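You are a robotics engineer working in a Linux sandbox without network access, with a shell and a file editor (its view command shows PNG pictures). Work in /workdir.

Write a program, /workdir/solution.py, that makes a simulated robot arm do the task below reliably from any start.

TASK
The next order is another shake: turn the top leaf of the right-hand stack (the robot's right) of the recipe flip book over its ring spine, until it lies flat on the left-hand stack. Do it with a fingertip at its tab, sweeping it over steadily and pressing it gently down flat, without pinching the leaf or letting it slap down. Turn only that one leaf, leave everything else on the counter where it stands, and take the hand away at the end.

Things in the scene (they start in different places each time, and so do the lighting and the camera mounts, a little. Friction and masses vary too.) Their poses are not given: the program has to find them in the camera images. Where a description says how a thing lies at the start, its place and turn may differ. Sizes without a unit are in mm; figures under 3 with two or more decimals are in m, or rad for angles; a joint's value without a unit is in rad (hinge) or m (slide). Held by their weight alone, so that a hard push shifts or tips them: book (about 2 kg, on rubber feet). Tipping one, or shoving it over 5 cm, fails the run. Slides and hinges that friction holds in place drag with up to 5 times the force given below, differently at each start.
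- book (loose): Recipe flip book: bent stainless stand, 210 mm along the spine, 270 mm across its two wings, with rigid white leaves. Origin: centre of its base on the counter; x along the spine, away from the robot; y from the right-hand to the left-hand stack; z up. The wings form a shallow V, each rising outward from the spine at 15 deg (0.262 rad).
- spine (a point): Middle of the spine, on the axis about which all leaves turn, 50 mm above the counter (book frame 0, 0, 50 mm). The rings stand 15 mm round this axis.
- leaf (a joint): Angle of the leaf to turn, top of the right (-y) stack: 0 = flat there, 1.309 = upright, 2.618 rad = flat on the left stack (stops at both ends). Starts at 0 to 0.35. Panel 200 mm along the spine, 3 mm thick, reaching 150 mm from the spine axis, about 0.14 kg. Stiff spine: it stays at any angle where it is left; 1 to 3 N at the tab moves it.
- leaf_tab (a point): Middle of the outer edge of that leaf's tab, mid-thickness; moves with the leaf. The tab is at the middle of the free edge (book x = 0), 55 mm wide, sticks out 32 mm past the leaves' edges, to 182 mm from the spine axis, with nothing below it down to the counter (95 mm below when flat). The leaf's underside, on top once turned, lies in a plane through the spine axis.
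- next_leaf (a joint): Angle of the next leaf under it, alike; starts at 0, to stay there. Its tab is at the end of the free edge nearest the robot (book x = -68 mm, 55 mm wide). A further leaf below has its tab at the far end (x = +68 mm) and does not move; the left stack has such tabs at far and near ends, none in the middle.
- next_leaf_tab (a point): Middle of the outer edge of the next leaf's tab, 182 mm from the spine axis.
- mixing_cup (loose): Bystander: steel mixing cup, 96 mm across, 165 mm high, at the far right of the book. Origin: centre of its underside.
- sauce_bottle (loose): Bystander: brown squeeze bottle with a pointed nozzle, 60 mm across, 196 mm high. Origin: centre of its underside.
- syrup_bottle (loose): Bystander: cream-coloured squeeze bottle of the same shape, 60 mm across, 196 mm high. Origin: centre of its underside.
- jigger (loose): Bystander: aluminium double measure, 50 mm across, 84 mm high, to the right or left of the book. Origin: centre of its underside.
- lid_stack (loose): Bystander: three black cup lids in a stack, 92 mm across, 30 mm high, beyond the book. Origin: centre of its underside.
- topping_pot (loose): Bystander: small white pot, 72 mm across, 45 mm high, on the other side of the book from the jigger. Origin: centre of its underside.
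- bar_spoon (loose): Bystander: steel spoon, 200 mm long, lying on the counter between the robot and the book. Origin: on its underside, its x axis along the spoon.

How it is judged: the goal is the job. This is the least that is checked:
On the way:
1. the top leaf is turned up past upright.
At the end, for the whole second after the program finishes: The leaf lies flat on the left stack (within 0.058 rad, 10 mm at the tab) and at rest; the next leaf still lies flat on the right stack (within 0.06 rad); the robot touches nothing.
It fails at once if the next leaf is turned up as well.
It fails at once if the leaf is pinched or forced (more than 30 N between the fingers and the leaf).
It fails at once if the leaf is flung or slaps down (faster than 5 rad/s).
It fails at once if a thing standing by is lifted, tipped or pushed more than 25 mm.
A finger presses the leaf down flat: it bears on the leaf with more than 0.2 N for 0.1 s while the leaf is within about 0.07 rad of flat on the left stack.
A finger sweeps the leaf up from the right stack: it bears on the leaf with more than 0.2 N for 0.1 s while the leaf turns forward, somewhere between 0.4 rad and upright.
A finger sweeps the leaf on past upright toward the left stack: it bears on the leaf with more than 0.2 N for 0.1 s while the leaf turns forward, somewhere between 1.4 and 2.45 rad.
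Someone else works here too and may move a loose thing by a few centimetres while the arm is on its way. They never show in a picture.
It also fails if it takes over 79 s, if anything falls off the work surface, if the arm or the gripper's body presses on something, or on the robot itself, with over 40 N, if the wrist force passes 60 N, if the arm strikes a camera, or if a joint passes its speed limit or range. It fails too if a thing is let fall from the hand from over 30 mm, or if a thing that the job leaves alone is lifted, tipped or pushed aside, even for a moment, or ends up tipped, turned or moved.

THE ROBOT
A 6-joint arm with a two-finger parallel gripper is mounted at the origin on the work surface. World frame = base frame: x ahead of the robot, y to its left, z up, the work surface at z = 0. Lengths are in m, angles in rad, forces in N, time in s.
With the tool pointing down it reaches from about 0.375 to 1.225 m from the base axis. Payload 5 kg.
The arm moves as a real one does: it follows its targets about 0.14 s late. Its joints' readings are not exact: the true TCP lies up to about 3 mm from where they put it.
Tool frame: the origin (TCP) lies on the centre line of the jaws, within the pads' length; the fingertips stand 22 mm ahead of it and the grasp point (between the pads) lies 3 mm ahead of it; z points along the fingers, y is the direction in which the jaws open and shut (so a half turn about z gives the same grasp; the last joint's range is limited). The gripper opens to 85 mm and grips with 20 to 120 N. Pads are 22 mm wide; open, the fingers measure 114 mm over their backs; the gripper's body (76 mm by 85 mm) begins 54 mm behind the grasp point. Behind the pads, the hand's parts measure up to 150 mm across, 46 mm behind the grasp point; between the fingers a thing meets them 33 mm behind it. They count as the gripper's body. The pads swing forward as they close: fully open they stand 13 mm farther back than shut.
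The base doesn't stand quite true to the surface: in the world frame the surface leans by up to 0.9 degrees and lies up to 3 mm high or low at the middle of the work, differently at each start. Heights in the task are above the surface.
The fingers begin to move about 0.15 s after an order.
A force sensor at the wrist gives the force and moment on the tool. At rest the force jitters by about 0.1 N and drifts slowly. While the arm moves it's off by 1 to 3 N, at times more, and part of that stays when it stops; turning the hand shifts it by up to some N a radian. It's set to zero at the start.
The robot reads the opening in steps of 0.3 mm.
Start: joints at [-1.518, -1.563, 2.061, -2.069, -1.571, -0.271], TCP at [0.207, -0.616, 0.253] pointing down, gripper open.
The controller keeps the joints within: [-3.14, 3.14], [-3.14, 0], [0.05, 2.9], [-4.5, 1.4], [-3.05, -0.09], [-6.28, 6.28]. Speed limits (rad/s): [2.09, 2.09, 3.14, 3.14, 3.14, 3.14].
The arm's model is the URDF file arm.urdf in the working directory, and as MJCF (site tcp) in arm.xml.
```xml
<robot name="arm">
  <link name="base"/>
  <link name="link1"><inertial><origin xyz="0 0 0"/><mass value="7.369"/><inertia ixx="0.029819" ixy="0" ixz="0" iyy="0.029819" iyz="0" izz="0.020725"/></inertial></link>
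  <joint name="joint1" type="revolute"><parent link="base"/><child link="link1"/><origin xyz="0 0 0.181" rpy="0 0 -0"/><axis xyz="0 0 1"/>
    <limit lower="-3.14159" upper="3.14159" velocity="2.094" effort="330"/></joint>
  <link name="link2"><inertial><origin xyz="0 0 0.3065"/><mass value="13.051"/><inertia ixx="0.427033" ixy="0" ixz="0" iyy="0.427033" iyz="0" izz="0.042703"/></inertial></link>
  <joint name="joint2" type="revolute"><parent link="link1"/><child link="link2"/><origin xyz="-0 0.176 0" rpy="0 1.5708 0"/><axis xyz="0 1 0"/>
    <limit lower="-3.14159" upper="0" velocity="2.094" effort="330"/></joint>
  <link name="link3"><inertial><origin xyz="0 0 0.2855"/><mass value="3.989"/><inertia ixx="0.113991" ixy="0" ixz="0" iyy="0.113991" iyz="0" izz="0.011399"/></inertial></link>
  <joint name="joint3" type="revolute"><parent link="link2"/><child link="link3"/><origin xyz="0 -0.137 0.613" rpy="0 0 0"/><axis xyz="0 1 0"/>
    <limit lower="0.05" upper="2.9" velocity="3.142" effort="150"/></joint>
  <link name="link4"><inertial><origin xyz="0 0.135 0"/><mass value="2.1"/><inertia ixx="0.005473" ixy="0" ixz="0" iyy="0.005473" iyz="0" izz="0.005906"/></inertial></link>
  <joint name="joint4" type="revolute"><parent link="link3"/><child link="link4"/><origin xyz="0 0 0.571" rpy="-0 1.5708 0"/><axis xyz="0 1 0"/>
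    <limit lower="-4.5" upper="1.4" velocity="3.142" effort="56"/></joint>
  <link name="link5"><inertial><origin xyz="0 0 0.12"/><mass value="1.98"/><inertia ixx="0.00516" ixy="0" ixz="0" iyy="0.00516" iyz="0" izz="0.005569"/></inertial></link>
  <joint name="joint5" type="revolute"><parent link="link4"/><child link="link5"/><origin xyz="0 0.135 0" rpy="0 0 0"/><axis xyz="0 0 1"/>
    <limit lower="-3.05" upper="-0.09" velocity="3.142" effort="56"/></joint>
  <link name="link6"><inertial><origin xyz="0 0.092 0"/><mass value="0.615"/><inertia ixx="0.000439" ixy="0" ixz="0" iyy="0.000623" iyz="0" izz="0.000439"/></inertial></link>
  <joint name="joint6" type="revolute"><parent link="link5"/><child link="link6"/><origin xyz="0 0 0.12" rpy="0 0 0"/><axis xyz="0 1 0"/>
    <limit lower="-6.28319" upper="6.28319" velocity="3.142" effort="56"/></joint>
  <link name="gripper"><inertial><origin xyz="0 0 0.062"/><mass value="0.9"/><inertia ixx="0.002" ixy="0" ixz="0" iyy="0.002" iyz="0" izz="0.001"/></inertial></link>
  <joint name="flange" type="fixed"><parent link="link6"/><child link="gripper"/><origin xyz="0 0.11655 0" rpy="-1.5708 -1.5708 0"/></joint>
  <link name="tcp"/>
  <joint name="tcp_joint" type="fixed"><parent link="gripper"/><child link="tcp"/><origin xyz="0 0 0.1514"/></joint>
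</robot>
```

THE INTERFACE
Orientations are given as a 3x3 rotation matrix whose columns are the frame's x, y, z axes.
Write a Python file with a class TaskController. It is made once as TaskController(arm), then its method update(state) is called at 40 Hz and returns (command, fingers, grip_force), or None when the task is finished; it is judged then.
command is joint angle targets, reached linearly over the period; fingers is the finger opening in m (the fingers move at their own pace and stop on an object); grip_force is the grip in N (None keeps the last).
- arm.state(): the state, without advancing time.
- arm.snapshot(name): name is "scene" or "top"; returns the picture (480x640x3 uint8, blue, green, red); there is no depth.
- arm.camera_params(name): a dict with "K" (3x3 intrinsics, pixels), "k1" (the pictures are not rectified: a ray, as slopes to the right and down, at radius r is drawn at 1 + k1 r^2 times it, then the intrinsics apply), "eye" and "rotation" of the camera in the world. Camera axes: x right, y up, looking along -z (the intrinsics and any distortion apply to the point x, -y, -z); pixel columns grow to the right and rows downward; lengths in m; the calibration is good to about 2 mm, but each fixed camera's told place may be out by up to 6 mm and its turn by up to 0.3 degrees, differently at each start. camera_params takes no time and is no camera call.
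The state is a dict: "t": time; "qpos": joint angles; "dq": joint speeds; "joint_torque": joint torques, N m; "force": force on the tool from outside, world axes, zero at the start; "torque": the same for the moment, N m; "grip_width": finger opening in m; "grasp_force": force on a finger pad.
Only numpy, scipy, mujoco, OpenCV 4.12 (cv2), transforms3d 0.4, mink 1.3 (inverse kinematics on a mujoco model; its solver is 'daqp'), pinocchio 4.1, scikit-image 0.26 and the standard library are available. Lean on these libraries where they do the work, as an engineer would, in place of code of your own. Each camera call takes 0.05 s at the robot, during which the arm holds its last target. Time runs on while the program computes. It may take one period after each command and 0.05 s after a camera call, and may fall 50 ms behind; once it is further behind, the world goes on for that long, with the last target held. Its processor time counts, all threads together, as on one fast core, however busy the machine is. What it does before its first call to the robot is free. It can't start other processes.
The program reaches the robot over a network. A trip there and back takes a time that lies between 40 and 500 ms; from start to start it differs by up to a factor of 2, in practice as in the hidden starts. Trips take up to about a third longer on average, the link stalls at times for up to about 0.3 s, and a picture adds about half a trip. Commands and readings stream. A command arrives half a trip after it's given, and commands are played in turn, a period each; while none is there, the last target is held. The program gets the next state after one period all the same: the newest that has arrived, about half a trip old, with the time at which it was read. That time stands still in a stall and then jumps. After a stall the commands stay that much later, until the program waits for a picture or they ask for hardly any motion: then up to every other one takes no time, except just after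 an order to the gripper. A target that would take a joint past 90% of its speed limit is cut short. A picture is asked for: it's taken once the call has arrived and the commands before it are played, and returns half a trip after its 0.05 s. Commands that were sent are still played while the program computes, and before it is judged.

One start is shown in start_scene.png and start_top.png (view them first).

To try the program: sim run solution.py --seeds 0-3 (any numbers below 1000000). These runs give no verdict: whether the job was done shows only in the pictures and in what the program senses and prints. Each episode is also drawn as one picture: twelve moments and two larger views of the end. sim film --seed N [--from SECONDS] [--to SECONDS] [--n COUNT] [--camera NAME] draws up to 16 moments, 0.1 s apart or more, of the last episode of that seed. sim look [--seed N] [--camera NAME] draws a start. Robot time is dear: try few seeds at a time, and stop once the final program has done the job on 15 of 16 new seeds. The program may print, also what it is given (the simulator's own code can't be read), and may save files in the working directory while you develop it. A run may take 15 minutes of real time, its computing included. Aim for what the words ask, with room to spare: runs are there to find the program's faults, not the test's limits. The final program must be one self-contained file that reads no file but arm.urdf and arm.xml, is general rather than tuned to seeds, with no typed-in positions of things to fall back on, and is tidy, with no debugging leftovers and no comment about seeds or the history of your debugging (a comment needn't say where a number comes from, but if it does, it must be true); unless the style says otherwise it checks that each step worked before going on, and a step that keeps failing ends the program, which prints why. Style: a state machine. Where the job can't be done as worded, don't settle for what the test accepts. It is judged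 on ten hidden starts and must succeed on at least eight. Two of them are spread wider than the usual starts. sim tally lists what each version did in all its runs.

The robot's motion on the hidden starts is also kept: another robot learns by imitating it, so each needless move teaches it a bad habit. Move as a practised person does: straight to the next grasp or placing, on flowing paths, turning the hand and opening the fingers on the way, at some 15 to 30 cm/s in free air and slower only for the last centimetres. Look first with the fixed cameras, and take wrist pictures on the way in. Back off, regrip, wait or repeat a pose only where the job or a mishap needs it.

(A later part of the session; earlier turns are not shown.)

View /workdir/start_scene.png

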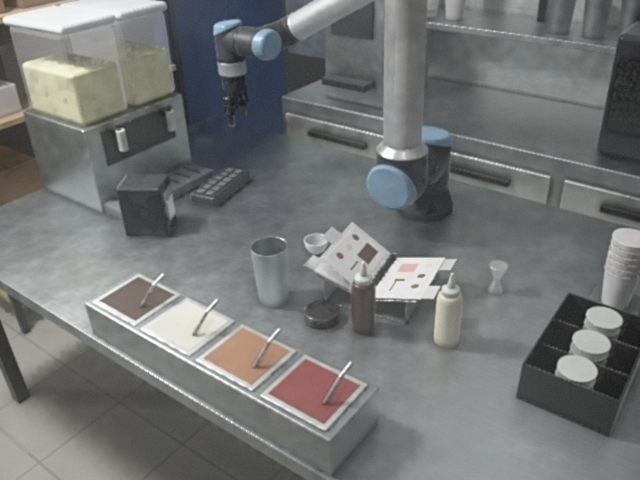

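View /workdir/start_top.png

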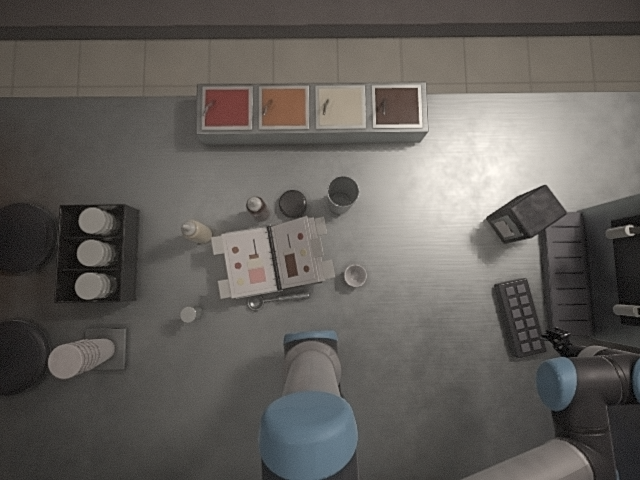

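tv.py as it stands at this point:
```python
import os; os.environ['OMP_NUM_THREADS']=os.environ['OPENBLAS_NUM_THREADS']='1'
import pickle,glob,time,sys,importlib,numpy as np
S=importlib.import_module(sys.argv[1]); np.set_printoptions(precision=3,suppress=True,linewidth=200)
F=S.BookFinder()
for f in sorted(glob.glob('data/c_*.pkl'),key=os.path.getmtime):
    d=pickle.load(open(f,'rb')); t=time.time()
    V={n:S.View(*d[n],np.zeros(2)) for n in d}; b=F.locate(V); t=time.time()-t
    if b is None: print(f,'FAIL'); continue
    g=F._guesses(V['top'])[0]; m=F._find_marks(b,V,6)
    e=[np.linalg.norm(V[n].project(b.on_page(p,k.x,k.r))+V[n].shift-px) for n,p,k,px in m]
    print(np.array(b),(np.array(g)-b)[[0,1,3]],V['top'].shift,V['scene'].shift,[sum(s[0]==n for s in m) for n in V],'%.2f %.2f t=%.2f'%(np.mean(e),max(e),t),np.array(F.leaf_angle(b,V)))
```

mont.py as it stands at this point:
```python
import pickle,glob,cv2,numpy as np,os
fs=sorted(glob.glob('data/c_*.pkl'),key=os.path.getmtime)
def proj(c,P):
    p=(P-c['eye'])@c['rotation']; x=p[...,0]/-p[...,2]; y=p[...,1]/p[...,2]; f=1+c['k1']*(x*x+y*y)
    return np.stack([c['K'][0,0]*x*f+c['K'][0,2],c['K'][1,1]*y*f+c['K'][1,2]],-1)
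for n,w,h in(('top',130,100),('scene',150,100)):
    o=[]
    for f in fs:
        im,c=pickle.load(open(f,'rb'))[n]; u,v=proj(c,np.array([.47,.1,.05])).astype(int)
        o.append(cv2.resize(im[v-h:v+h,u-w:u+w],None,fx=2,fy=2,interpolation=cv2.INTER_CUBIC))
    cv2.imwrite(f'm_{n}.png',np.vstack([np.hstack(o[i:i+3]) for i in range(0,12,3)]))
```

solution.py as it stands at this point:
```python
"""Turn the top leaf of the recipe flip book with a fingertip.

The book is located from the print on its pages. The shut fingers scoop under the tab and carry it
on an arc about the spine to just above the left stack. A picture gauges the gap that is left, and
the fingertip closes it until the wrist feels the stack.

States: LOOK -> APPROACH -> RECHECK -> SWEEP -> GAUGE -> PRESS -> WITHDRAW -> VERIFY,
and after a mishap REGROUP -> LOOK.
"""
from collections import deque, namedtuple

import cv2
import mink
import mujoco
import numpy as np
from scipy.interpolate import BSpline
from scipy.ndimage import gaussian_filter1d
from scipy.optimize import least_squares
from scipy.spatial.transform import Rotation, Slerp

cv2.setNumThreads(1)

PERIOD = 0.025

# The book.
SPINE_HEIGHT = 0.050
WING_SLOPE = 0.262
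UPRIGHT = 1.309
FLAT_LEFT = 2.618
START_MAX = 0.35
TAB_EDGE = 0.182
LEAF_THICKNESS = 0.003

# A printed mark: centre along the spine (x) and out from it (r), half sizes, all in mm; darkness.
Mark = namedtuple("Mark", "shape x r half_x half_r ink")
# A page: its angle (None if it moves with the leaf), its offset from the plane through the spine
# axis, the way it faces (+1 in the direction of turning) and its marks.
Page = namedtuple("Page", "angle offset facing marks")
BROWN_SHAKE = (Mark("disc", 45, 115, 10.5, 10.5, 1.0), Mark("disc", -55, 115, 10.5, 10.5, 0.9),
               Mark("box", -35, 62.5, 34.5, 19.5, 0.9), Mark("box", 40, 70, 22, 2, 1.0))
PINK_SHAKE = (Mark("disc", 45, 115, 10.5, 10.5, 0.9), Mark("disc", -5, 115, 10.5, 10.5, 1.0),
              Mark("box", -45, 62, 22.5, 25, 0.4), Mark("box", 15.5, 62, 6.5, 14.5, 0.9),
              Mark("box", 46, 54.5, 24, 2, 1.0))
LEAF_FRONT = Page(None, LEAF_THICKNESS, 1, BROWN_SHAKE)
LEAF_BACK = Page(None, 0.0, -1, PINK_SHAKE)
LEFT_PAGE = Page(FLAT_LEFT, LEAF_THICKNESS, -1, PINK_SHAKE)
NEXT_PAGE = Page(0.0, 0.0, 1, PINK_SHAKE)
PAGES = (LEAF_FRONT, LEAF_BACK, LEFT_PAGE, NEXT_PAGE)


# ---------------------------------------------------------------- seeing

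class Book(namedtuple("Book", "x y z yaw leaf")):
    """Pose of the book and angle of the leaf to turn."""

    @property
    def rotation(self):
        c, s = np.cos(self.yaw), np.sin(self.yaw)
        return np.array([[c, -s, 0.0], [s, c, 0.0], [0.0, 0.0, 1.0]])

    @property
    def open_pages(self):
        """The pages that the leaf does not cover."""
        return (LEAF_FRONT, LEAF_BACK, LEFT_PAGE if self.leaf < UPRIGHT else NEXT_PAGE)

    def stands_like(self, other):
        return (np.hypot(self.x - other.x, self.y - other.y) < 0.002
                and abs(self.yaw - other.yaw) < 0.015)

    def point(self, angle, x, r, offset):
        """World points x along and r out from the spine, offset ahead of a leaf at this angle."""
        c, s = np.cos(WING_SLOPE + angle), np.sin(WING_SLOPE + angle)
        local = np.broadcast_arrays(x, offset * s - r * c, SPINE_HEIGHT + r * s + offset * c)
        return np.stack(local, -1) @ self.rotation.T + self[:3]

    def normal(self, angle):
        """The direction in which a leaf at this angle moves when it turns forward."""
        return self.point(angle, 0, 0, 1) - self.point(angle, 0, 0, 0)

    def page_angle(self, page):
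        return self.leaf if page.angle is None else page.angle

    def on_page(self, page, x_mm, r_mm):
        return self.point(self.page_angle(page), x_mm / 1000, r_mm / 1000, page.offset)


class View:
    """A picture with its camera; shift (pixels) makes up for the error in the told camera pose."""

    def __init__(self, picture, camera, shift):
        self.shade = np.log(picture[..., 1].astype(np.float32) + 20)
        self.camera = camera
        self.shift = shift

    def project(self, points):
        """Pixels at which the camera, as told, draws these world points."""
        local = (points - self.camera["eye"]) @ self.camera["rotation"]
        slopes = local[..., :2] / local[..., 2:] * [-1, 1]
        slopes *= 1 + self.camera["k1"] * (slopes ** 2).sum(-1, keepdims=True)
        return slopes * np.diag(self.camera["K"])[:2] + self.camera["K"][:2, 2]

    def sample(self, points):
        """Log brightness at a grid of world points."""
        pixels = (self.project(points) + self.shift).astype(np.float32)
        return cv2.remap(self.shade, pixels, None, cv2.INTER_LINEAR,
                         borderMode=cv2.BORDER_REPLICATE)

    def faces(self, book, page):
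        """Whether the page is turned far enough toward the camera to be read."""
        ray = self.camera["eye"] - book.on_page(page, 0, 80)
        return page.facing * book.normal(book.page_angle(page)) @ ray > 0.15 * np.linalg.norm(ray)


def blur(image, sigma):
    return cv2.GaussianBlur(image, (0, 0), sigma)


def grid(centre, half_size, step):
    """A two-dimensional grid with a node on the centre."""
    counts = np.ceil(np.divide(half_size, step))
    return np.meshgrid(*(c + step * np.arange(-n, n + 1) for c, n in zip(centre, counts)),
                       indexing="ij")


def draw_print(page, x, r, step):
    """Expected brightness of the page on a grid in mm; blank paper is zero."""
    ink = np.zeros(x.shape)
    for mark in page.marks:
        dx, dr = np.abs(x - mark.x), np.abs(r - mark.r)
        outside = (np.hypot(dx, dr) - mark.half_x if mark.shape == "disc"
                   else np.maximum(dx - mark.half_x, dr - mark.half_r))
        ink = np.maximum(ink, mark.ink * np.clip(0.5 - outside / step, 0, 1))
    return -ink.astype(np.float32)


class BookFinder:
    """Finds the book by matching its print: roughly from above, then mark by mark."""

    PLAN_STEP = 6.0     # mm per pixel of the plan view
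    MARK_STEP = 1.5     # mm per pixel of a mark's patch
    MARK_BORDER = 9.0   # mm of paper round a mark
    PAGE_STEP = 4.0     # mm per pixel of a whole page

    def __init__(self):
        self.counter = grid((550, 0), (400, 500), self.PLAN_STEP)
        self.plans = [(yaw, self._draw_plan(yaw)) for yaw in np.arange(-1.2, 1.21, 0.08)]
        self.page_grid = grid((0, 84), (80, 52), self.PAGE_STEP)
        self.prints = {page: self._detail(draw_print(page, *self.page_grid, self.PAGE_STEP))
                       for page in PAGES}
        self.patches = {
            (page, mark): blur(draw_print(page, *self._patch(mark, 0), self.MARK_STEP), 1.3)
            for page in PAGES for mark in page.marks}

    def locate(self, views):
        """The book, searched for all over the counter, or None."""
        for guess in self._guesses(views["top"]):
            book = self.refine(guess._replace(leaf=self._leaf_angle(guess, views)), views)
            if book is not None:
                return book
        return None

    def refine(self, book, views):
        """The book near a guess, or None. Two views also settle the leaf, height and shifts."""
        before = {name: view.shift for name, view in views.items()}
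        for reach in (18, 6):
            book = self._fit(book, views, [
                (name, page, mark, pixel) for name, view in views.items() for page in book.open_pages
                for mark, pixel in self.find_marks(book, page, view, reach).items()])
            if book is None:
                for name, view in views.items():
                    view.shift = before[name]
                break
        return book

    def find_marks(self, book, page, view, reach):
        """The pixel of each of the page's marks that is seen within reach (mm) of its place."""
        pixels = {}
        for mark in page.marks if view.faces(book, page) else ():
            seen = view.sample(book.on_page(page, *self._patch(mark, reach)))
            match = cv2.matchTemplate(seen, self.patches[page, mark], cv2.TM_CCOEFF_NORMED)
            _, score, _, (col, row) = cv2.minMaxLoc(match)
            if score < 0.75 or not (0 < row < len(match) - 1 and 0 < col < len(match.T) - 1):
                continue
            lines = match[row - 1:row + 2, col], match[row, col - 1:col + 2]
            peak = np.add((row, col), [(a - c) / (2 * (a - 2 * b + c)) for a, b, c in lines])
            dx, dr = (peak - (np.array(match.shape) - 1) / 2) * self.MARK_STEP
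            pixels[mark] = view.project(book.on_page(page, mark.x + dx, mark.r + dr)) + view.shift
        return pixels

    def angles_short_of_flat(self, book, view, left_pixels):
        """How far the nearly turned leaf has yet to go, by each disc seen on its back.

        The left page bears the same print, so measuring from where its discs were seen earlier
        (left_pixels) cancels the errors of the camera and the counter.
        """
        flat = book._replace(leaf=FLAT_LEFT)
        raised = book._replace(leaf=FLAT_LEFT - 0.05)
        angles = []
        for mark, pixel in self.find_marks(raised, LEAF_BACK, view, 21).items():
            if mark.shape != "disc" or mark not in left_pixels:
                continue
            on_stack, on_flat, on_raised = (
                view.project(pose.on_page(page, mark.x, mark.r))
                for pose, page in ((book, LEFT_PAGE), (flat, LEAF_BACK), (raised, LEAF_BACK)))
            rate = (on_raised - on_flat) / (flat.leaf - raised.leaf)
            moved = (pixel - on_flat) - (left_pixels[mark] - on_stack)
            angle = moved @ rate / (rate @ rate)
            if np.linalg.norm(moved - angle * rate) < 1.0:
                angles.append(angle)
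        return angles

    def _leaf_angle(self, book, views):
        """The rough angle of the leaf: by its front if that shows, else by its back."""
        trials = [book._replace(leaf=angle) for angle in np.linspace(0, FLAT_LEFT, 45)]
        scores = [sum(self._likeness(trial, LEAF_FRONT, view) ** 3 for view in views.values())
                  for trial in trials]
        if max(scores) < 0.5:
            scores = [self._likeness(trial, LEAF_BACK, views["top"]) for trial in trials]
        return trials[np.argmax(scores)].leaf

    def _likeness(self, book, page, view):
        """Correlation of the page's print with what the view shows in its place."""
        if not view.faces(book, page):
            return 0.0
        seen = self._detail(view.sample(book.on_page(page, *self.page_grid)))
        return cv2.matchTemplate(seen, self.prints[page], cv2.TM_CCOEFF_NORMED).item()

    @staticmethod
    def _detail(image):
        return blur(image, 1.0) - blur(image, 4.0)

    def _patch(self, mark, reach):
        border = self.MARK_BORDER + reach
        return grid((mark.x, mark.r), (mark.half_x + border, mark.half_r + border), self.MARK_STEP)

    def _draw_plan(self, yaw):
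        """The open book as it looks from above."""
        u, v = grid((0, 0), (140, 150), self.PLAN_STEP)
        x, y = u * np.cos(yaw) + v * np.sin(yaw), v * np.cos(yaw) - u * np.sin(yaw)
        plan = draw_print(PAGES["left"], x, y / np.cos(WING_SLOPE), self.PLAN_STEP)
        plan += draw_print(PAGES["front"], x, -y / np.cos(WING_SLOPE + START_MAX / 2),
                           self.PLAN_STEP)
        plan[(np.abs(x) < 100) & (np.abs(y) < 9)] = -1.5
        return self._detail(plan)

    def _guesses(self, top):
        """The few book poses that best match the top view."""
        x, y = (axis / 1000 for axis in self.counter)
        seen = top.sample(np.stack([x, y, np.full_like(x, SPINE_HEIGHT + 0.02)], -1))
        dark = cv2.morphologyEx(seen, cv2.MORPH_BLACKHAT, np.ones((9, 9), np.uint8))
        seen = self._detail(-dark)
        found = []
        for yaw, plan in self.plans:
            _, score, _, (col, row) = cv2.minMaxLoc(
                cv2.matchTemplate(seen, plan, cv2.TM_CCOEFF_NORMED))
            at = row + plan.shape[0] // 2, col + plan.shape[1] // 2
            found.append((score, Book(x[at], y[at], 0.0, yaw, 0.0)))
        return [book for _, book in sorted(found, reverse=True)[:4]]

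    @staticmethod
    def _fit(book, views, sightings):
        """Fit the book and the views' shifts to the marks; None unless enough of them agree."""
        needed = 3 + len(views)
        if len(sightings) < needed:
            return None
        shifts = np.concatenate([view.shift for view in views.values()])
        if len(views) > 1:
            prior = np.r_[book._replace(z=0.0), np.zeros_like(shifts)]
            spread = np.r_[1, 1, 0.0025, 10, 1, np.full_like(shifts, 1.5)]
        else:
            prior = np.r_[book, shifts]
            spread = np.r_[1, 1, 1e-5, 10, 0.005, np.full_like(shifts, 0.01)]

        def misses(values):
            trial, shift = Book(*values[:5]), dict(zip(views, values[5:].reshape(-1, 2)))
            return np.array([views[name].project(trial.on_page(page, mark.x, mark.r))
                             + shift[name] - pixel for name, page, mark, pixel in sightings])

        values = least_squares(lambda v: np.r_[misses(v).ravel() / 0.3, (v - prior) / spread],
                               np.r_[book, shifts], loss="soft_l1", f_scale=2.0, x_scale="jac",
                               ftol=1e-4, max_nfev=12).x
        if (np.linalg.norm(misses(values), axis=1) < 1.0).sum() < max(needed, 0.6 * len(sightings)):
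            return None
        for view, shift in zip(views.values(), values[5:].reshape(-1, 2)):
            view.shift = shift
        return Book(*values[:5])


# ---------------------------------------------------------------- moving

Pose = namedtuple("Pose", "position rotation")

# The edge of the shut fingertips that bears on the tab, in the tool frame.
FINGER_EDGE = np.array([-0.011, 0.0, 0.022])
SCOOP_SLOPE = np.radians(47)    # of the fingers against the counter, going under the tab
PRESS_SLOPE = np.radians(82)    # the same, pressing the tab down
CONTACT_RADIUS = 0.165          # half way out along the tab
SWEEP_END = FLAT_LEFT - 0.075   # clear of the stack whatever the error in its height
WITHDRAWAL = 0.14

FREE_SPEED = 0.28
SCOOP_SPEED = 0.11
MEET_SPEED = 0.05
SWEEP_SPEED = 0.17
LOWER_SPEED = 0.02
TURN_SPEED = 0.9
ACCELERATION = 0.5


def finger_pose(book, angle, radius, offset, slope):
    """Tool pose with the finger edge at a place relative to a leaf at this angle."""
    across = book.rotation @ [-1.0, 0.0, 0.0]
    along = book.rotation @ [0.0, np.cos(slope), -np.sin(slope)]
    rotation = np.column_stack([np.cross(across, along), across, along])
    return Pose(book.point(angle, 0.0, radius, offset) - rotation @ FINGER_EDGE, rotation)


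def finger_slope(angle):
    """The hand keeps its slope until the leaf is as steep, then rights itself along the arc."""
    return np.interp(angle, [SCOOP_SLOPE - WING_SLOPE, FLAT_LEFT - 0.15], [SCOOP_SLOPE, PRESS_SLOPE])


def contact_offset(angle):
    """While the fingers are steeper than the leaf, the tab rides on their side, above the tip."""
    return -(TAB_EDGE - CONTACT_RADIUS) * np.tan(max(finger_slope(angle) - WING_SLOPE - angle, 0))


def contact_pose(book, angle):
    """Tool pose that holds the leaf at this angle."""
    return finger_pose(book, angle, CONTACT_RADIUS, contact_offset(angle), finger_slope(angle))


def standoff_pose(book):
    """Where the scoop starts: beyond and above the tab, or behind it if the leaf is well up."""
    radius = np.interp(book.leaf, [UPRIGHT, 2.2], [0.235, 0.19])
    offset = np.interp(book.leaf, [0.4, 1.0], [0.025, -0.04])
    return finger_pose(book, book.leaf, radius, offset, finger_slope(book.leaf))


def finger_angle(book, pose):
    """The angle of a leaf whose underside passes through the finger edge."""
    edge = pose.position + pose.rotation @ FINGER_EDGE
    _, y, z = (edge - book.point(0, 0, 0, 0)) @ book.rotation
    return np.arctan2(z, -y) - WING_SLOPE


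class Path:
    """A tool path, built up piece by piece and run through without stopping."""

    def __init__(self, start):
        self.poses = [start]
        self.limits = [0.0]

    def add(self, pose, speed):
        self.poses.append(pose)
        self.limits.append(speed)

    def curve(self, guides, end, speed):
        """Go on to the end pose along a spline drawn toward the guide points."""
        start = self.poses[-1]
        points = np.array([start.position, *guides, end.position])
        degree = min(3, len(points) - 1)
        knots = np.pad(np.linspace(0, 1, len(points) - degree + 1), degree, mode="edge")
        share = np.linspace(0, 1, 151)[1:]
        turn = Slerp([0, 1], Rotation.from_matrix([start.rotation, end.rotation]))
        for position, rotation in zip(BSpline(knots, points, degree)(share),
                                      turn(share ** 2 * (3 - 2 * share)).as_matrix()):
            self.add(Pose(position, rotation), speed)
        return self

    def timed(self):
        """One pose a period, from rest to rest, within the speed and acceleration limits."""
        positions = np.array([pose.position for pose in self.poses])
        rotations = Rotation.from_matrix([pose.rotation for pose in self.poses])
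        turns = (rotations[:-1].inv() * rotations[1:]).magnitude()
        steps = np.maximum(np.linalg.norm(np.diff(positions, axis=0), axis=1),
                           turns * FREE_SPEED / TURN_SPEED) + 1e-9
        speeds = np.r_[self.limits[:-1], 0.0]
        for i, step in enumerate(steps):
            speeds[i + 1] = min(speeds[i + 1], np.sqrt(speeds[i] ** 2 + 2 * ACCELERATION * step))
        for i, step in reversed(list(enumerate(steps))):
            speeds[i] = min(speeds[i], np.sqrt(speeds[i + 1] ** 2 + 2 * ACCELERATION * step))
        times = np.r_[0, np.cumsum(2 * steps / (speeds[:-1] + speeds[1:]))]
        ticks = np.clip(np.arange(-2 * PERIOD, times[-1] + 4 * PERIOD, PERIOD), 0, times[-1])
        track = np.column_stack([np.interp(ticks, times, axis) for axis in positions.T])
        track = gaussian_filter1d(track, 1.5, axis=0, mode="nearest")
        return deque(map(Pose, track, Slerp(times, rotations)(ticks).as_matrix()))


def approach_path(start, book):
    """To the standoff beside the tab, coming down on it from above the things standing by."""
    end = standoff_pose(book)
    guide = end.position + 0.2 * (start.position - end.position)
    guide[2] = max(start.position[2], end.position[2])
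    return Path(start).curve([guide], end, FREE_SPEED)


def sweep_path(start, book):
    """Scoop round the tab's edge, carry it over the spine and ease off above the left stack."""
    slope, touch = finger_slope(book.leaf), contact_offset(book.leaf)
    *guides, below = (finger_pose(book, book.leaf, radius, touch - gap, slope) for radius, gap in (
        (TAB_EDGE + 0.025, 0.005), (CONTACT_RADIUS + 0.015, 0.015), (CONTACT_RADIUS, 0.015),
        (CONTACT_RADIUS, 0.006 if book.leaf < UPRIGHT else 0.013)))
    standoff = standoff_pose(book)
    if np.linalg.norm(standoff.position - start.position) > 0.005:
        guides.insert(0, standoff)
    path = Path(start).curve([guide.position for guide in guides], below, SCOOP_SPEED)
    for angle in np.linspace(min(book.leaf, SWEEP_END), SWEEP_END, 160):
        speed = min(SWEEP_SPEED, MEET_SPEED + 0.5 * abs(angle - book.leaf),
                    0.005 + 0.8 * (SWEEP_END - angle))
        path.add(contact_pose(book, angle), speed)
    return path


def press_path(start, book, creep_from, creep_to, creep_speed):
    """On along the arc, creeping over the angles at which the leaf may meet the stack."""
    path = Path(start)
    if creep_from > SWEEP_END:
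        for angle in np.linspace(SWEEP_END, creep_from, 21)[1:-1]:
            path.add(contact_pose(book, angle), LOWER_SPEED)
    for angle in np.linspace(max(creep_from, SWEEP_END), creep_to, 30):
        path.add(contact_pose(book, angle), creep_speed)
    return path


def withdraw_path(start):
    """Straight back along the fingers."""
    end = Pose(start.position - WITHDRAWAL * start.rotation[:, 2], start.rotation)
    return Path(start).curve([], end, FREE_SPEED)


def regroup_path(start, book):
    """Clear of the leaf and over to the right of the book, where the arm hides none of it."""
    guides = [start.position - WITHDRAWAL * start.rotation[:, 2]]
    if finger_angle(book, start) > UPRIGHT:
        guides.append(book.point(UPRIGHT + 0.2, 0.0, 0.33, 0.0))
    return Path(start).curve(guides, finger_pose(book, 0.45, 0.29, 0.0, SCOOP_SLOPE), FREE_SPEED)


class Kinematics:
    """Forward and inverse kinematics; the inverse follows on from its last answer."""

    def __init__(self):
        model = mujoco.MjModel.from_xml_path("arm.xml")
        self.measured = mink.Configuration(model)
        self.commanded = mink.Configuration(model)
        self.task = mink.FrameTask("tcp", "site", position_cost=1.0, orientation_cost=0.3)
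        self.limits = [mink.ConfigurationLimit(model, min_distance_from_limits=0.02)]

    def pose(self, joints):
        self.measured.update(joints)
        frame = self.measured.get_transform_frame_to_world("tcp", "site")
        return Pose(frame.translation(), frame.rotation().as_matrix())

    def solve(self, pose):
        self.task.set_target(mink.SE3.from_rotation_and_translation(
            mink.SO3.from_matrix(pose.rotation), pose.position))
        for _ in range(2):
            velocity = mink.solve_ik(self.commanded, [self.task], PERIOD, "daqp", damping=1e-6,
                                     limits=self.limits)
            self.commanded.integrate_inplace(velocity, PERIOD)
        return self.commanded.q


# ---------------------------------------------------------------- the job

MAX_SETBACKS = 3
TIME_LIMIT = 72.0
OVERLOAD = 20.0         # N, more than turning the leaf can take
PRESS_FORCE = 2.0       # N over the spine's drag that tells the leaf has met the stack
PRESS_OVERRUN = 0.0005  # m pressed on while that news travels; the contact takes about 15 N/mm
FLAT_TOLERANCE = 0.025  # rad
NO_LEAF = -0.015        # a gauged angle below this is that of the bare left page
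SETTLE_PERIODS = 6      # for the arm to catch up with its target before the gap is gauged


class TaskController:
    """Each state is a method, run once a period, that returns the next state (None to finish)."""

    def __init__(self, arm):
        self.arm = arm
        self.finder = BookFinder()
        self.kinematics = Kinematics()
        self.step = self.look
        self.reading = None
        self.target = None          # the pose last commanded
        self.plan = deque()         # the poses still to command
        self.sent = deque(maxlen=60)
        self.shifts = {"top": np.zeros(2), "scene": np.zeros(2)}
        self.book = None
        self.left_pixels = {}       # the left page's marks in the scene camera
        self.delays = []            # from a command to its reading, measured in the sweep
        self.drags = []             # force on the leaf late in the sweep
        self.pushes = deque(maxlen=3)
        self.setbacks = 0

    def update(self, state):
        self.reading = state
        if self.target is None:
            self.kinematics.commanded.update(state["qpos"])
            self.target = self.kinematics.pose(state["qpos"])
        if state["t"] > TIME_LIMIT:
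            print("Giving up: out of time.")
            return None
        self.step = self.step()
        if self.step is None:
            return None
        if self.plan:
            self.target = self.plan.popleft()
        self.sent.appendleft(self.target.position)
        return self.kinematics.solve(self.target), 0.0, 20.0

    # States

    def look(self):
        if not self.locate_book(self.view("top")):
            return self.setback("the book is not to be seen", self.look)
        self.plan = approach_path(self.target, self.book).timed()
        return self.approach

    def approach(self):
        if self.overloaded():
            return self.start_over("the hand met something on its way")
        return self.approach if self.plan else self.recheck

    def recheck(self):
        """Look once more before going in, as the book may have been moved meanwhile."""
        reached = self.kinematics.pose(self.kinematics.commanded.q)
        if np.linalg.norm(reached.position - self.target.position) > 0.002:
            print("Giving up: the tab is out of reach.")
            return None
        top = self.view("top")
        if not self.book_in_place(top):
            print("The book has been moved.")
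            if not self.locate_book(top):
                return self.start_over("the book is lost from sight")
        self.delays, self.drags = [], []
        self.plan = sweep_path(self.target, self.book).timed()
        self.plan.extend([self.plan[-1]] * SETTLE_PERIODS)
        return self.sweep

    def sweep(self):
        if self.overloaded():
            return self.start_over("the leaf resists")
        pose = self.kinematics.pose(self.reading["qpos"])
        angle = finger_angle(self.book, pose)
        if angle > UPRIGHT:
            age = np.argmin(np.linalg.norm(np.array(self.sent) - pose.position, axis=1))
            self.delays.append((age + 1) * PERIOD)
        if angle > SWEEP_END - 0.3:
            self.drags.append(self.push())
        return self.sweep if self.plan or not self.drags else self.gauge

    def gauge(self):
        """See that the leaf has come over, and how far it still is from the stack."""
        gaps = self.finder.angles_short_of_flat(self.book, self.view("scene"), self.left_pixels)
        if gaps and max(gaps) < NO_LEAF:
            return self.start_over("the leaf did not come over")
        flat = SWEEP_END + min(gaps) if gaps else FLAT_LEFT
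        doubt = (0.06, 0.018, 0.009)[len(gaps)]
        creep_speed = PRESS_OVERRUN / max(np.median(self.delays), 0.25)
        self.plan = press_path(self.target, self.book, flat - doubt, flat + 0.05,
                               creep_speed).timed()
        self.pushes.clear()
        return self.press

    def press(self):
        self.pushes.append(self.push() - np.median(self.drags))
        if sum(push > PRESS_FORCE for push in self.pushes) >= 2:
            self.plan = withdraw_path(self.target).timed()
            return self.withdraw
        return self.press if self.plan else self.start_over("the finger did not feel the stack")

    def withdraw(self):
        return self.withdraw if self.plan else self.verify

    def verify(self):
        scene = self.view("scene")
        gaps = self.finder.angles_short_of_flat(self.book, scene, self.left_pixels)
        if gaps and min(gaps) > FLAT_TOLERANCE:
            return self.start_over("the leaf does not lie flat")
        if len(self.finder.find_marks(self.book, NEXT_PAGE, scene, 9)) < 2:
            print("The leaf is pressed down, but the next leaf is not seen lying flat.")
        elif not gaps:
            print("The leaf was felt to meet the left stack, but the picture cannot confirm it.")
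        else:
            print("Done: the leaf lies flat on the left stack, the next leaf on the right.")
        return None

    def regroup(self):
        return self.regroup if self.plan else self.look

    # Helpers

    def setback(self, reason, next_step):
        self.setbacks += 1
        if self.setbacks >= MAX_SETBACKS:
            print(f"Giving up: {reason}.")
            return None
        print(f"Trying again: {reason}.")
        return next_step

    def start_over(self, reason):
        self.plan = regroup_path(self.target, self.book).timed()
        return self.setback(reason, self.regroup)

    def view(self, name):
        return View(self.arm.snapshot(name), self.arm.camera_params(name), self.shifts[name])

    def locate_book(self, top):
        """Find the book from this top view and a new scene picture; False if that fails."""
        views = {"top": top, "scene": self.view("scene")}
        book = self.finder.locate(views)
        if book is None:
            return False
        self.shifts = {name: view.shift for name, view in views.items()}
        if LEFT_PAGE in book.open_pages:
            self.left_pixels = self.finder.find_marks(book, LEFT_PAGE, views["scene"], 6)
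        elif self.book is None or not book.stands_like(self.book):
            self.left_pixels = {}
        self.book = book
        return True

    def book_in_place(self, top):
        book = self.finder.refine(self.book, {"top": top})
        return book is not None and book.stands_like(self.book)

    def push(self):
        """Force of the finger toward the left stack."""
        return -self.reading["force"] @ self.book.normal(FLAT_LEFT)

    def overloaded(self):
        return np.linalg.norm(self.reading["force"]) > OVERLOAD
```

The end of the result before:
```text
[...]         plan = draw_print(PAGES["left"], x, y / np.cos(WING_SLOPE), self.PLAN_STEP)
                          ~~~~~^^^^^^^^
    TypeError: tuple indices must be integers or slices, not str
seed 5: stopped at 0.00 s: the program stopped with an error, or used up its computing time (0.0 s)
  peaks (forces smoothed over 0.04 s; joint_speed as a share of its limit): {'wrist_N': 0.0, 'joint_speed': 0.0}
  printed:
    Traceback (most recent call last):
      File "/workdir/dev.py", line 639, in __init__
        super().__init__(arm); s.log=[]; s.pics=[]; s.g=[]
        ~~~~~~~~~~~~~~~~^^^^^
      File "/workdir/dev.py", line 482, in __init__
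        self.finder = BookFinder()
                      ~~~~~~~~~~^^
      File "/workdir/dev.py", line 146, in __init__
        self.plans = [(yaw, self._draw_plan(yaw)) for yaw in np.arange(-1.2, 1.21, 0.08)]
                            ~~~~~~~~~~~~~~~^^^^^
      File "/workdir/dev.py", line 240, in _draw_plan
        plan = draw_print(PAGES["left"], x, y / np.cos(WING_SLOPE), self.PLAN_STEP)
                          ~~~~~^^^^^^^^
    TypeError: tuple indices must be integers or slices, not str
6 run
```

```bash
cd /workdir; sed -i 's/PAGES\["left"\]/LEFT_PAGE/; s/PAGES\["front"\]/LEAF_FRONT/' solution.py
cat > off.py <<'E'
import os; os.environ['OMP_NUM_THREADS']=os.environ['OPENBLAS_NUM_THREADS']='1'
import pickle,glob,itertools
from solution import *
np.set_printoptions(precision=3,suppress=True,linewidth=200)
Q0=np.array([-1.518,-1.563,2.061,-2.069,-1.571,-.271])
F=BookFinder()
for f in sorted(glob.glob('data/c_*.pkl'),key=os.path.getmtime):
    d=pickle.load(open(f,'rb')); print(np.array(F.locate({n:View(*d[n],np.zeros(2)) for n in d})))
class A:
    def snapshot(s,n): return d[n][0]
    def camera_params(s,n): return d[n][1]
c=TaskController(A()); q=deque([Q0]*25); t=0
while (r:=c.update(dict(t=t,qpos=q.popleft(),force=np.zeros(3)))): q.append(r[0].copy()); t+=.025
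print(t)
K=Kinematics()
for x,y,yaw in itertools.product((.38,.66),(-.15,.18),(-.5,.75)):
    b=Book(x,y,0,yaw,0.); K.commanded.update(Q0); P=approach_path(K.pose(Q0),b).timed(); P+=sweep_path(P[-1],b).timed(); P+=withdraw_path(P[-1]).timed()
    Q=np.array([K.solve(p).copy() for p in P]); print(x,y,yaw,Q.min(0),Q.max(0),'v %.2f'%(abs(np.diff(Q,axis=0)).max()*40),'err %.4f'%max(np.linalg.norm(K.pose(q).position-p.position) for q,p in zip(Q,P)))
E
python off.py && cat solution.py devtail.py > dev.py && sim run dev.py --seeds 0-3
```

```text
[ 0.462  0.001 -0.001  0.343  0.042]
[0.552 0.056 0.001 0.175 0.276]
[ 0.521 -0.014 -0.001  0.044  0.196]
[ 0.431  0.081 -0.002  0.32   0.109]
[ 0.604  0.028 -0.001  0.062  0.001]
[ 0.56   0.041  0.001 -0.243  0.237]
[ 0.506 -0.059 -0.    -0.145  0.097]
[ 0.511 -0.082 -0.001  0.136  0.341]
[ 0.521  0.12  -0.001  0.59   0.301]
[ 0.476  0.085 -0.001  0.107  0.259]
[ 0.546 -0.078 -0.002 -0.136  0.076]
[ 0.604  0.032 -0.002  0.109  0.174]
Trying again: the leaf did not come over.
Trying again: the leaf did not come over.
Giving up: the leaf did not come over.
23.37499999999974
0.38 -0.15 -0.5 [-1.568 -2.025  2.061 -2.307 -1.571 -0.271] [-0.547 -1.508  2.549 -1.554 -1.163  1.523] v 0.68 err 0.0000
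0.38 -0.15 0.75 [-1.518 -2.272  1.776 -2.069 -1.618 -0.271] [-0.814 -1.155  2.688 -1.413 -1.569  0.007] v 0.64 err 0.0000
0.38 0.18 -0.5 [-1.565 -2.493  2.061 -2.474 -1.571 -0.271] [ 0.214 -1.563  2.834 -1.245 -0.977  2.29 ] v 1.32 err 0.0000
0.38 0.18 0.75 [-1.518 -2.079  2.046 -2.191 -1.595 -0.271] [ 0.245 -1.324  2.59  -1.51  -1.278  1.061] v 0.66 err 0.0000
0.66 -0.15 -0.5 [-1.518 -1.587  1.96  -2.341 -1.571 -0.271] [-0.329 -1.269  2.146 -1.722 -0.917  1.744] v 0.82 err 0.0000
0.66 -0.15 0.75 [-1.518 -1.653  1.182 -2.189 -1.586 -0.271] [-0.422 -0.812  2.27  -1.199 -1.417  0.395] v 0.66 err 0.0000
0.66 0.18 -0.5 [-1.518 -1.784  1.892 -2.485 -1.571 -0.271] [ 0.135 -1.246  2.51  -1.8   -0.821  2.21 ] v 0.76 err 0.0000
0.66 0.18 0.75 [-1.518 -1.65   1.46  -2.239 -1.581 -0.271] [ 0.136 -0.953  2.188 -1.374 -1.2    0.953] v 0.56 err 0.0000
seed 0: ran (19.16 s, 0.09 s of it while the program computed)
  peaks (forces smoothed over 0.04 s; joint_speed as a share of its limit): {'wrist_N': 7.8, 'joint_speed': 0.19}
  printed:
    book [0.552 0.056 0.001 0.175 0.276] [ 0.  -0.1  0.   0. ]
    The leaf was felt to meet the left stack, but the picture cannot confirm it.
    4044613 gauge [] [] felt 8.4 drag 0.8 delay 0.50 press 6.7s | max appr 3.8 sweep 5.3 pre 0.8 press 8.2
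seed 1: ran (20.16 s, 0.11 s of it while the program computed)
  peaks (forces smoothed over 0.04 s; joint_speed as a share of its limit): {'wrist_N': 12.92, 'joint_speed': 0.23}
  printed:
    book [ 0.431  0.081 -0.002  0.32   0.109] [-1.2  1.6 -1.5  0.9]
    Done: the leaf lies flat on the left stack, the next leaf on the right.
    4194380 gauge [10.5  7. ] [0.6 0.7] felt 8.6 drag 3.3 delay 0.75 press 5.9s | max appr 4.5 sweep 9.5 pre 1.5 press 13.1
seed 2: ran (16.52 s, 0.11 s of it while the program computed)
  peaks (forces smoothed over 0.04 s; joint_speed as a share of its limit): {'wrist_N': 8.65, 'joint_speed': 0.2}
  printed:
    book [ 0.521 -0.014 -0.001  0.044  0.196] [ 0.1 -2.2  0.9  0.4]
    Done: the leaf lies flat on the left stack, the next leaf on the right.
    3978967 gauge [11.4] [0.9 0.7] felt 9.9 drag 1.1 delay 0.65 press 3.3s | max appr 3.2 sweep 5.5 pre 0.8 press 9.2
seed 3: ran (15.11 s, 0.11 s of it while the program computed)
  peaks (forces smoothed over 0.04 s; joint_speed as a share of its limit): {'wrist_N': 12.9, 'joint_speed': 0.2}
  printed:
    book [ 0.462  0.001 -0.001  0.343  0.042] [ 0.3 -0.   0.   1.7]
    Done: the leaf lies flat on the left stack, the next leaf on the right.
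    4105989 gauge [18.1] [0.7 0.3] felt 16.1 drag 3.9 delay 0.50 press 2.7s | max appr 4.0 sweep 7.9 pre 0.5 press 12.7
seed 0 drawn, picture: /workdir/pics/film_25_0.png
seed 1 drawn, picture: /workdir/pics/film_25_1.png
seed 2 drawn, picture: /workdir/pics/film_25_2.png
seed 3 drawn, picture: /workdir/pics/film_25_3.png
4 run
```

```bash
cd /workdir; cat > gg.py <<'E'
import os,pickle,glob,sys
from solution import *
np.set_printoptions(precision=3,suppress=True,linewidth=200)
F=BookFinder(); rows=[]
for f in sorted(glob.glob('data/s_*.pkl'),key=os.path.getmtime)[-4:]:
    d=pickle.load(open(f,'rb')); b=Book(*d['b']); o=[]; print(f)
    for st,n,im,c in d['pics'][1:5]:
        v=View(im,c,d['sh'][n]); u,w=v.project(b.point(2.6 if n=='scene' else 0,0,.1,0)).astype(int)
        a=cv2.resize(im[w-40:w+40,u-55:u+55],None,fx=4,fy=4,interpolation=cv2.INTER_CUBIC)
        m=F.find_marks(b._replace(leaf=2.57),LEAF_BACK,v,21) if st in('gauge','verify') else F.find_marks(b,LEFT_PAGE,v,6)
        for p in m.values(): cv2.circle(a,tuple(((p-[u-55,w-40]+.5)*4).astype(int)),2,(0,255,0),-1)
        o.append(a)
    rows.append(np.hstack(o))
    fit=F._fit
    def w(b,V,s):
        r=fit(b,V,s); print(np.array(b),[sum(x[0]==n for x in s) for n in V],np.array(r),[v.shift for v in V.values()]); return r
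    F._fit=w; F.locate({n:View(im,c,np.zeros(2)) for st,n,im,c in d['pics'][:2]}); F._fit=fit
cv2.imwrite('t.png',np.vstack(rows))
E
python gg.py
```

View /workdir/t.png

```text
data/s_4105989.pkl
[0.46 0.   0.   0.32 0.  ] [9, 9] [ 0.462  0.001 -0.     0.343  0.042] [array([ 0.299, -0.015]), array([0.028, 1.707])]
[ 0.462  0.001 -0.     0.343  0.042] [9, 9] [ 0.462  0.001 -0.001  0.343  0.042] [array([ 0.287, -0.02 ]), array([0.031, 1.718])]
data/s_3978967.pkl
[ 0.526 -0.012  0.     0.08   0.238] [9, 8] [ 0.521 -0.014 -0.001  0.044  0.197] [array([ 0.18 , -2.104]), array([0.855, 0.402])]
[ 0.521 -0.014 -0.001  0.044  0.197] [9, 8] [ 0.521 -0.014 -0.001  0.044  0.196] [array([ 0.138, -2.166]), array([0.86 , 0.414])]
data/s_4044613.pkl
[0.556 0.06  0.    0.16  0.178] [9, 0] [0.552 0.056 0.001 0.175 0.276] [array([ 0.006, -0.105]), array([0., 0.])]
[0.552 0.056 0.001 0.175 0.276] [9, 0] [0.552 0.056 0.001 0.175 0.276] [array([ 0.003, -0.12 ]), array([0., 0.])]
data/s_4194380.pkl
[0.424 0.084 0.    0.32  0.   ] [9, 8] [ 0.431  0.081 -0.002  0.32   0.109] [array([-1.232,  1.604]), array([-1.517,  0.916])]
[ 0.431  0.081 -0.002  0.32   0.109] [9, 8] [ 0.431  0.081 -0.002  0.32   0.109] [array([-1.237,  1.608]), array([-1.516,  0.912])]
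```

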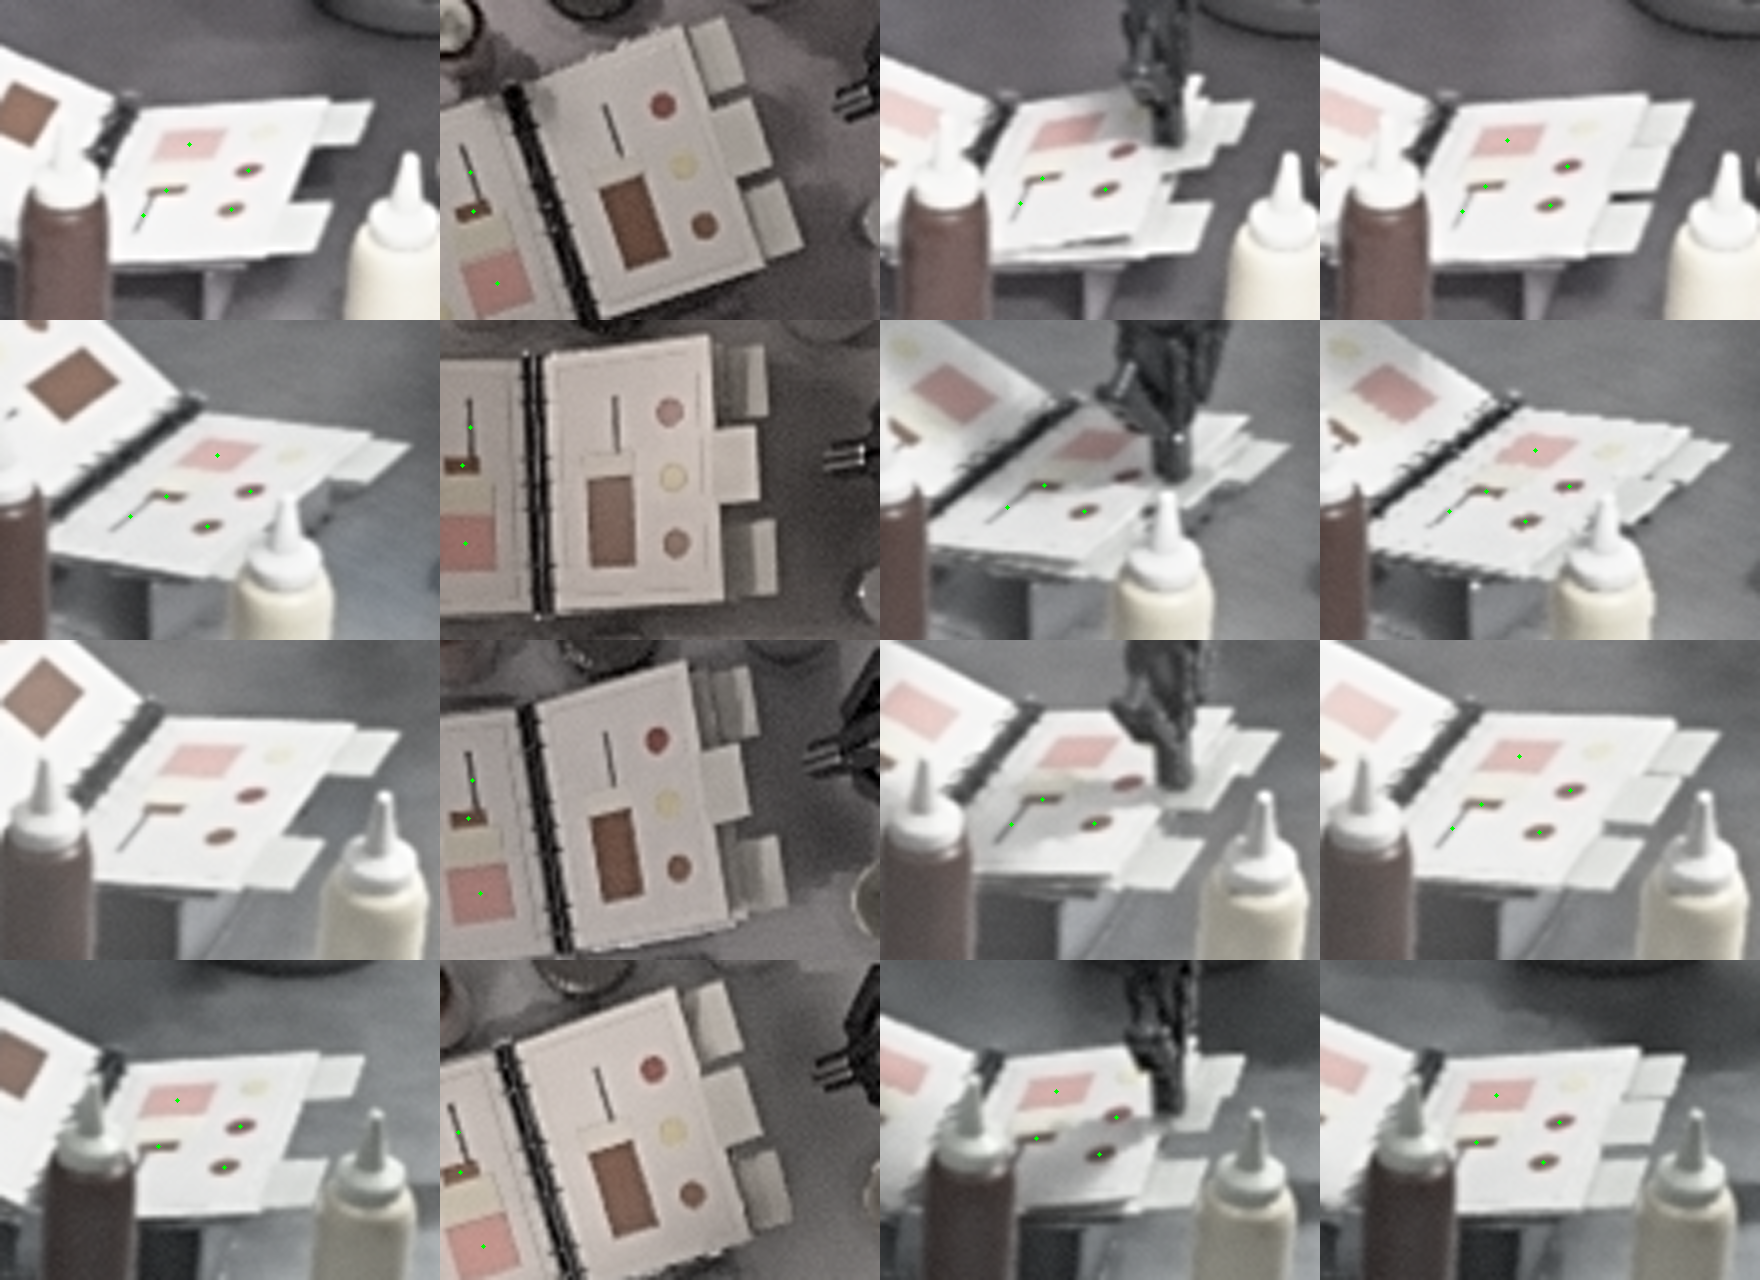

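```bash
cd /workdir; cat > ed.py <<'E'
def rep(s,x,y):
    assert s.count(x)==1,x
    return s.replace(x,y)
def between(s,x,y,new):
    i=s.index(x); j=s.index(y,i); return s[:i]+new+s[j:]
E
python - <<'E'
from ed import *
s=open('solution.py').read()
s=between(s,'    def locate(self','    def find_marks','''    def locate(self, top, scene):
        """The book, searched for all over the counter, or None. Settles the views' shifts."""
        for guess in self._guesses(top):
            guess = guess._replace(leaf=self._leaf_angle(guess, top, scene))
            book = self._fit(guess, [top], reach=18)
            if book is not None:
                self._line_up(book, scene)
                book = self.refine(book, [top, scene])
            if book is not None:
                return book
        return None

    def refine(self, book, views):
        """The book near a guess, or None."""
        book = self._fit(book, views, reach=15)
        return None if book is None else self._fit(book, views, reach=6)

''')
s=between(s,'    def _leaf_angle','    def _likeness','''    def _leaf_angle(self, book, top, scene):
        """The rough angle of the leaf: from above if its print shows there, else from the side."""
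        trials = [book._replace(leaf=angle) for angle in np.linspace(0, FLAT_LEFT, 45)]
        best = []
        for page, view in ((LEAF_FRONT, top), (LEAF_FRONT, scene), (LEAF_BACK, top)):
            best.append(max((self._likeness(trial, page, view), trial.leaf) for trial in trials))
            if best[-1][0] > 0.7:
                break
        return max(best)[1]

    def _line_up(self, book, view):
        """Give the view the rough shift at which the book's pages match best."""
        def score(shift):
            view.shift = shift
            return sum(self._likeness(book, page, view) for page in book.open_pages)

        view.shift = max(np.stack(grid((0, 0), (8, 8), 2.0), -1).reshape(-1, 2), key=score)

''')
s=between(s,'    @staticmethod\n    def _fit','\n\n# -----','''    def _fit(self, book, views, reach):
        """Fit the book to the marks found near it; None unless enough of them agree.

        Two views also settle the book's height and their own shifts; a single one leaves them be.
        """
        sightings = [(i, page, mark, pixel) for i, view in enumerate(views)
                     for page in book.open_pages
                     for mark, pixel in self.find_marks(book, page, view, reach).items()]
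        needed = max(3 + len(views), 0.6 * len(sightings))
        if len(sightings) < needed:
            return None
        start = np.r_[book, np.ravel([view.shift for view in views])]
        if len(views) == 2:
            prior = np.r_[book._replace(z=0.0), np.zeros(4)]
            spread = np.r_[Book(x=1, y=1, z=0.0025, yaw=10, leaf=1), [1.5] * 4]
        else:
            prior = start
            spread = np.r_[Book(x=1, y=1, z=1e-5, yaw=10, leaf=1), [0.01] * 2]

        def misses(values):
            trial, shifts = Book(*values[:5]), values[5:].reshape(-1, 2)
            return np.array([views[i].project(trial.on_page(page, mark.x, mark.r))
                             + shifts[i] - pixel for i, page, mark, pixel in sightings])

        values = least_squares(lambda v: np.r_[misses(v).ravel() / 0.3, (v - prior) / spread],
                               start, loss="soft_l1", f_scale=2.0, x_scale="jac",
                               ftol=1e-4, max_nfev=12).x
        if (np.linalg.norm(misses(values), axis=1) < 1.0).sum() < needed:
            return None
        for view, shift in zip(views, values[5:].reshape(-1, 2)):
            view.shift = shift
        return Book(*values[:5])
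''')
s=rep(s,'''        views = {"top": top, "scene": self.view("scene")}
        book = self.finder.locate(views)''','''        scene = self.view("scene")
        book = self.finder.locate(top, scene)''')
s=rep(s,'{name: view.shift for name, view in views.items()}','{"top": top.shift, "scene": scene.shift}')
s=rep(s,'views["scene"], 6','scene, 6')
s=rep(s,'{"top": top})','[top])')
open('solution.py','w').write(s)
E
sed -i 's/F.locate({n:View(\*d\[n\],np.zeros(2)) for n in d})/F.locate(*[View(*d[n],np.zeros(2)) for n in d])/' off.py; python off.py | head -16
cat > g2.py <<'E'
import os,pickle,glob,sys
from solution import *
np.set_printoptions(precision=1,suppress=True,linewidth=200)
F=BookFinder(); K=Kinematics()
for f in sorted(glob.glob('data/s_*.pkl'),key=os.path.getmtime):
    d=pickle.load(open(f,'rb')); P=[p for p in d['pics'] if p[1]=='scene'][-3:]
    V=[View(im,c,np.zeros(2)) for st,n,im,c in d['pics'][:2]]; b=F.locate(*V); sh=V[1].shift; b0=Book(*d['b'])
    L=[(l[1]['t'],(finger_angle(b0,K.pose(l[1]['qpos']))-SWEEP_END)*165,-l[1]['force']@b0.normal(2.618)) for l in d['log'] if l[0]=='press']
    print(f,np.array(L[0]),np.array(L[-8:])[:,1:].T.ravel())
    for mode in (0,1):
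        vs=[View(p[2],p[3],sh) for p in P]
        if mode:
            for v,p in zip(vs,P): v.shade=v.shade-np.log(p[2][...,2].astype('f4')+20)
        l=F.find_marks(b,LEFT_PAGE,vs[0],6); o=[]
        for v in vs[1:]:
            fl,ra=b._replace(leaf=FLAT_LEFT),b._replace(leaf=FLAT_LEFT-.05); m=F.find_marks(ra,LEAF_BACK,v,24); r=[]
            for k in PINK_SHAKE:
                if k not in m or k not in l: r.append(np.nan); continue
                A,B,C=(v.project(q.on_page(p,k.x,k.r)) for q,p in((b,LEFT_PAGE),(fl,LEAF_BACK),(ra,LEAF_BACK))); rate=(C-B)/.05
                r.append((m[k]-B-l[k]+A)@rate/(rate@rate)*165)
            o.append(np.array(r))
        print('   ',mode,*o)
E
python g2.py
```

```text
[ 0.462  0.001 -0.001  0.343  0.042]
[0.548 0.054 0.001 0.177 0.274]
[ 0.521 -0.014 -0.001  0.044  0.196]
[ 0.431  0.081 -0.002  0.32   0.109]
[ 0.604  0.028 -0.001  0.062  0.001]
[ 0.559  0.041  0.    -0.242  0.237]
[ 0.506 -0.059 -0.    -0.144  0.097]
[ 0.511 -0.082 -0.001  0.136  0.341]
[ 0.521  0.12  -0.001  0.59   0.301]
[ 0.476  0.085 -0.001  0.107  0.259]
[ 0.546 -0.079 -0.002 -0.136  0.077]
[ 0.604  0.032 -0.002  0.109  0.174]
Trying again: the leaf did not come over.
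Trying again: the leaf did not come over.
Giving up: the leaf did not come over.
23.37499999999974
data/s_4105989.pkl [ 9.2 -0.4  3.5] [16.  16.  16.  16.1 16.1 16.1 16.1 16.1  3.9  4.2  4.6  4.8  5.2  5.6  6.1  6.4]
    0 [18.1  nan  nan 18.2 19. ] [ 0.7  0.3  0.2  0.8 -0.3]
    1 [18.1 18.5 18.  18.3  nan] [0.7 0.2 0.1 1.1 nan]
data/s_3978967.pkl [ 9.8 -0.1  1.6] [9.9 9.9 9.9 9.9 9.9 9.9 9.9 9.9 2.2 2.4 2.5 2.5 2.8 3.  3.1 3.2]
    0 [11.3  nan  nan 12.9 11. ] [0.9 0.8 1.  1.5 1.2]
    1 [11.3 11.8 11.4 13.   nan] [0.9 0.8 1.5 1.4 nan]
data/s_4044613.pkl [ 9.3 -0.   1.3] [8.3 8.3 8.3 8.3 8.3 8.4 8.4 8.4 1.5 1.9 1.9 2.3 2.6 2.7 3.  3.2]
    0 [10.6  nan  nan 10.8 10.9] [0.7 0.7 1.4 2.1 2.2]
    1 [10.1  8.7  8.9 11.4  nan] [0.7 0.6 1.4 2.3 nan]
data/s_4194380.pkl [10.6 -0.2  4.3] [8.5 8.6 8.6 8.6 8.6 8.6 8.6 8.6 4.5 4.4 4.5 4.8 5.  5.2 5.5 5.6]
    0 [10.5  7.   9.8  8.3  nan] [0.6 0.7 1.1 1.3 nan]
    1 [ 9.9  8.6 10.   9.2  nan] [0.6 0.6 1.1 1.  nan]
```

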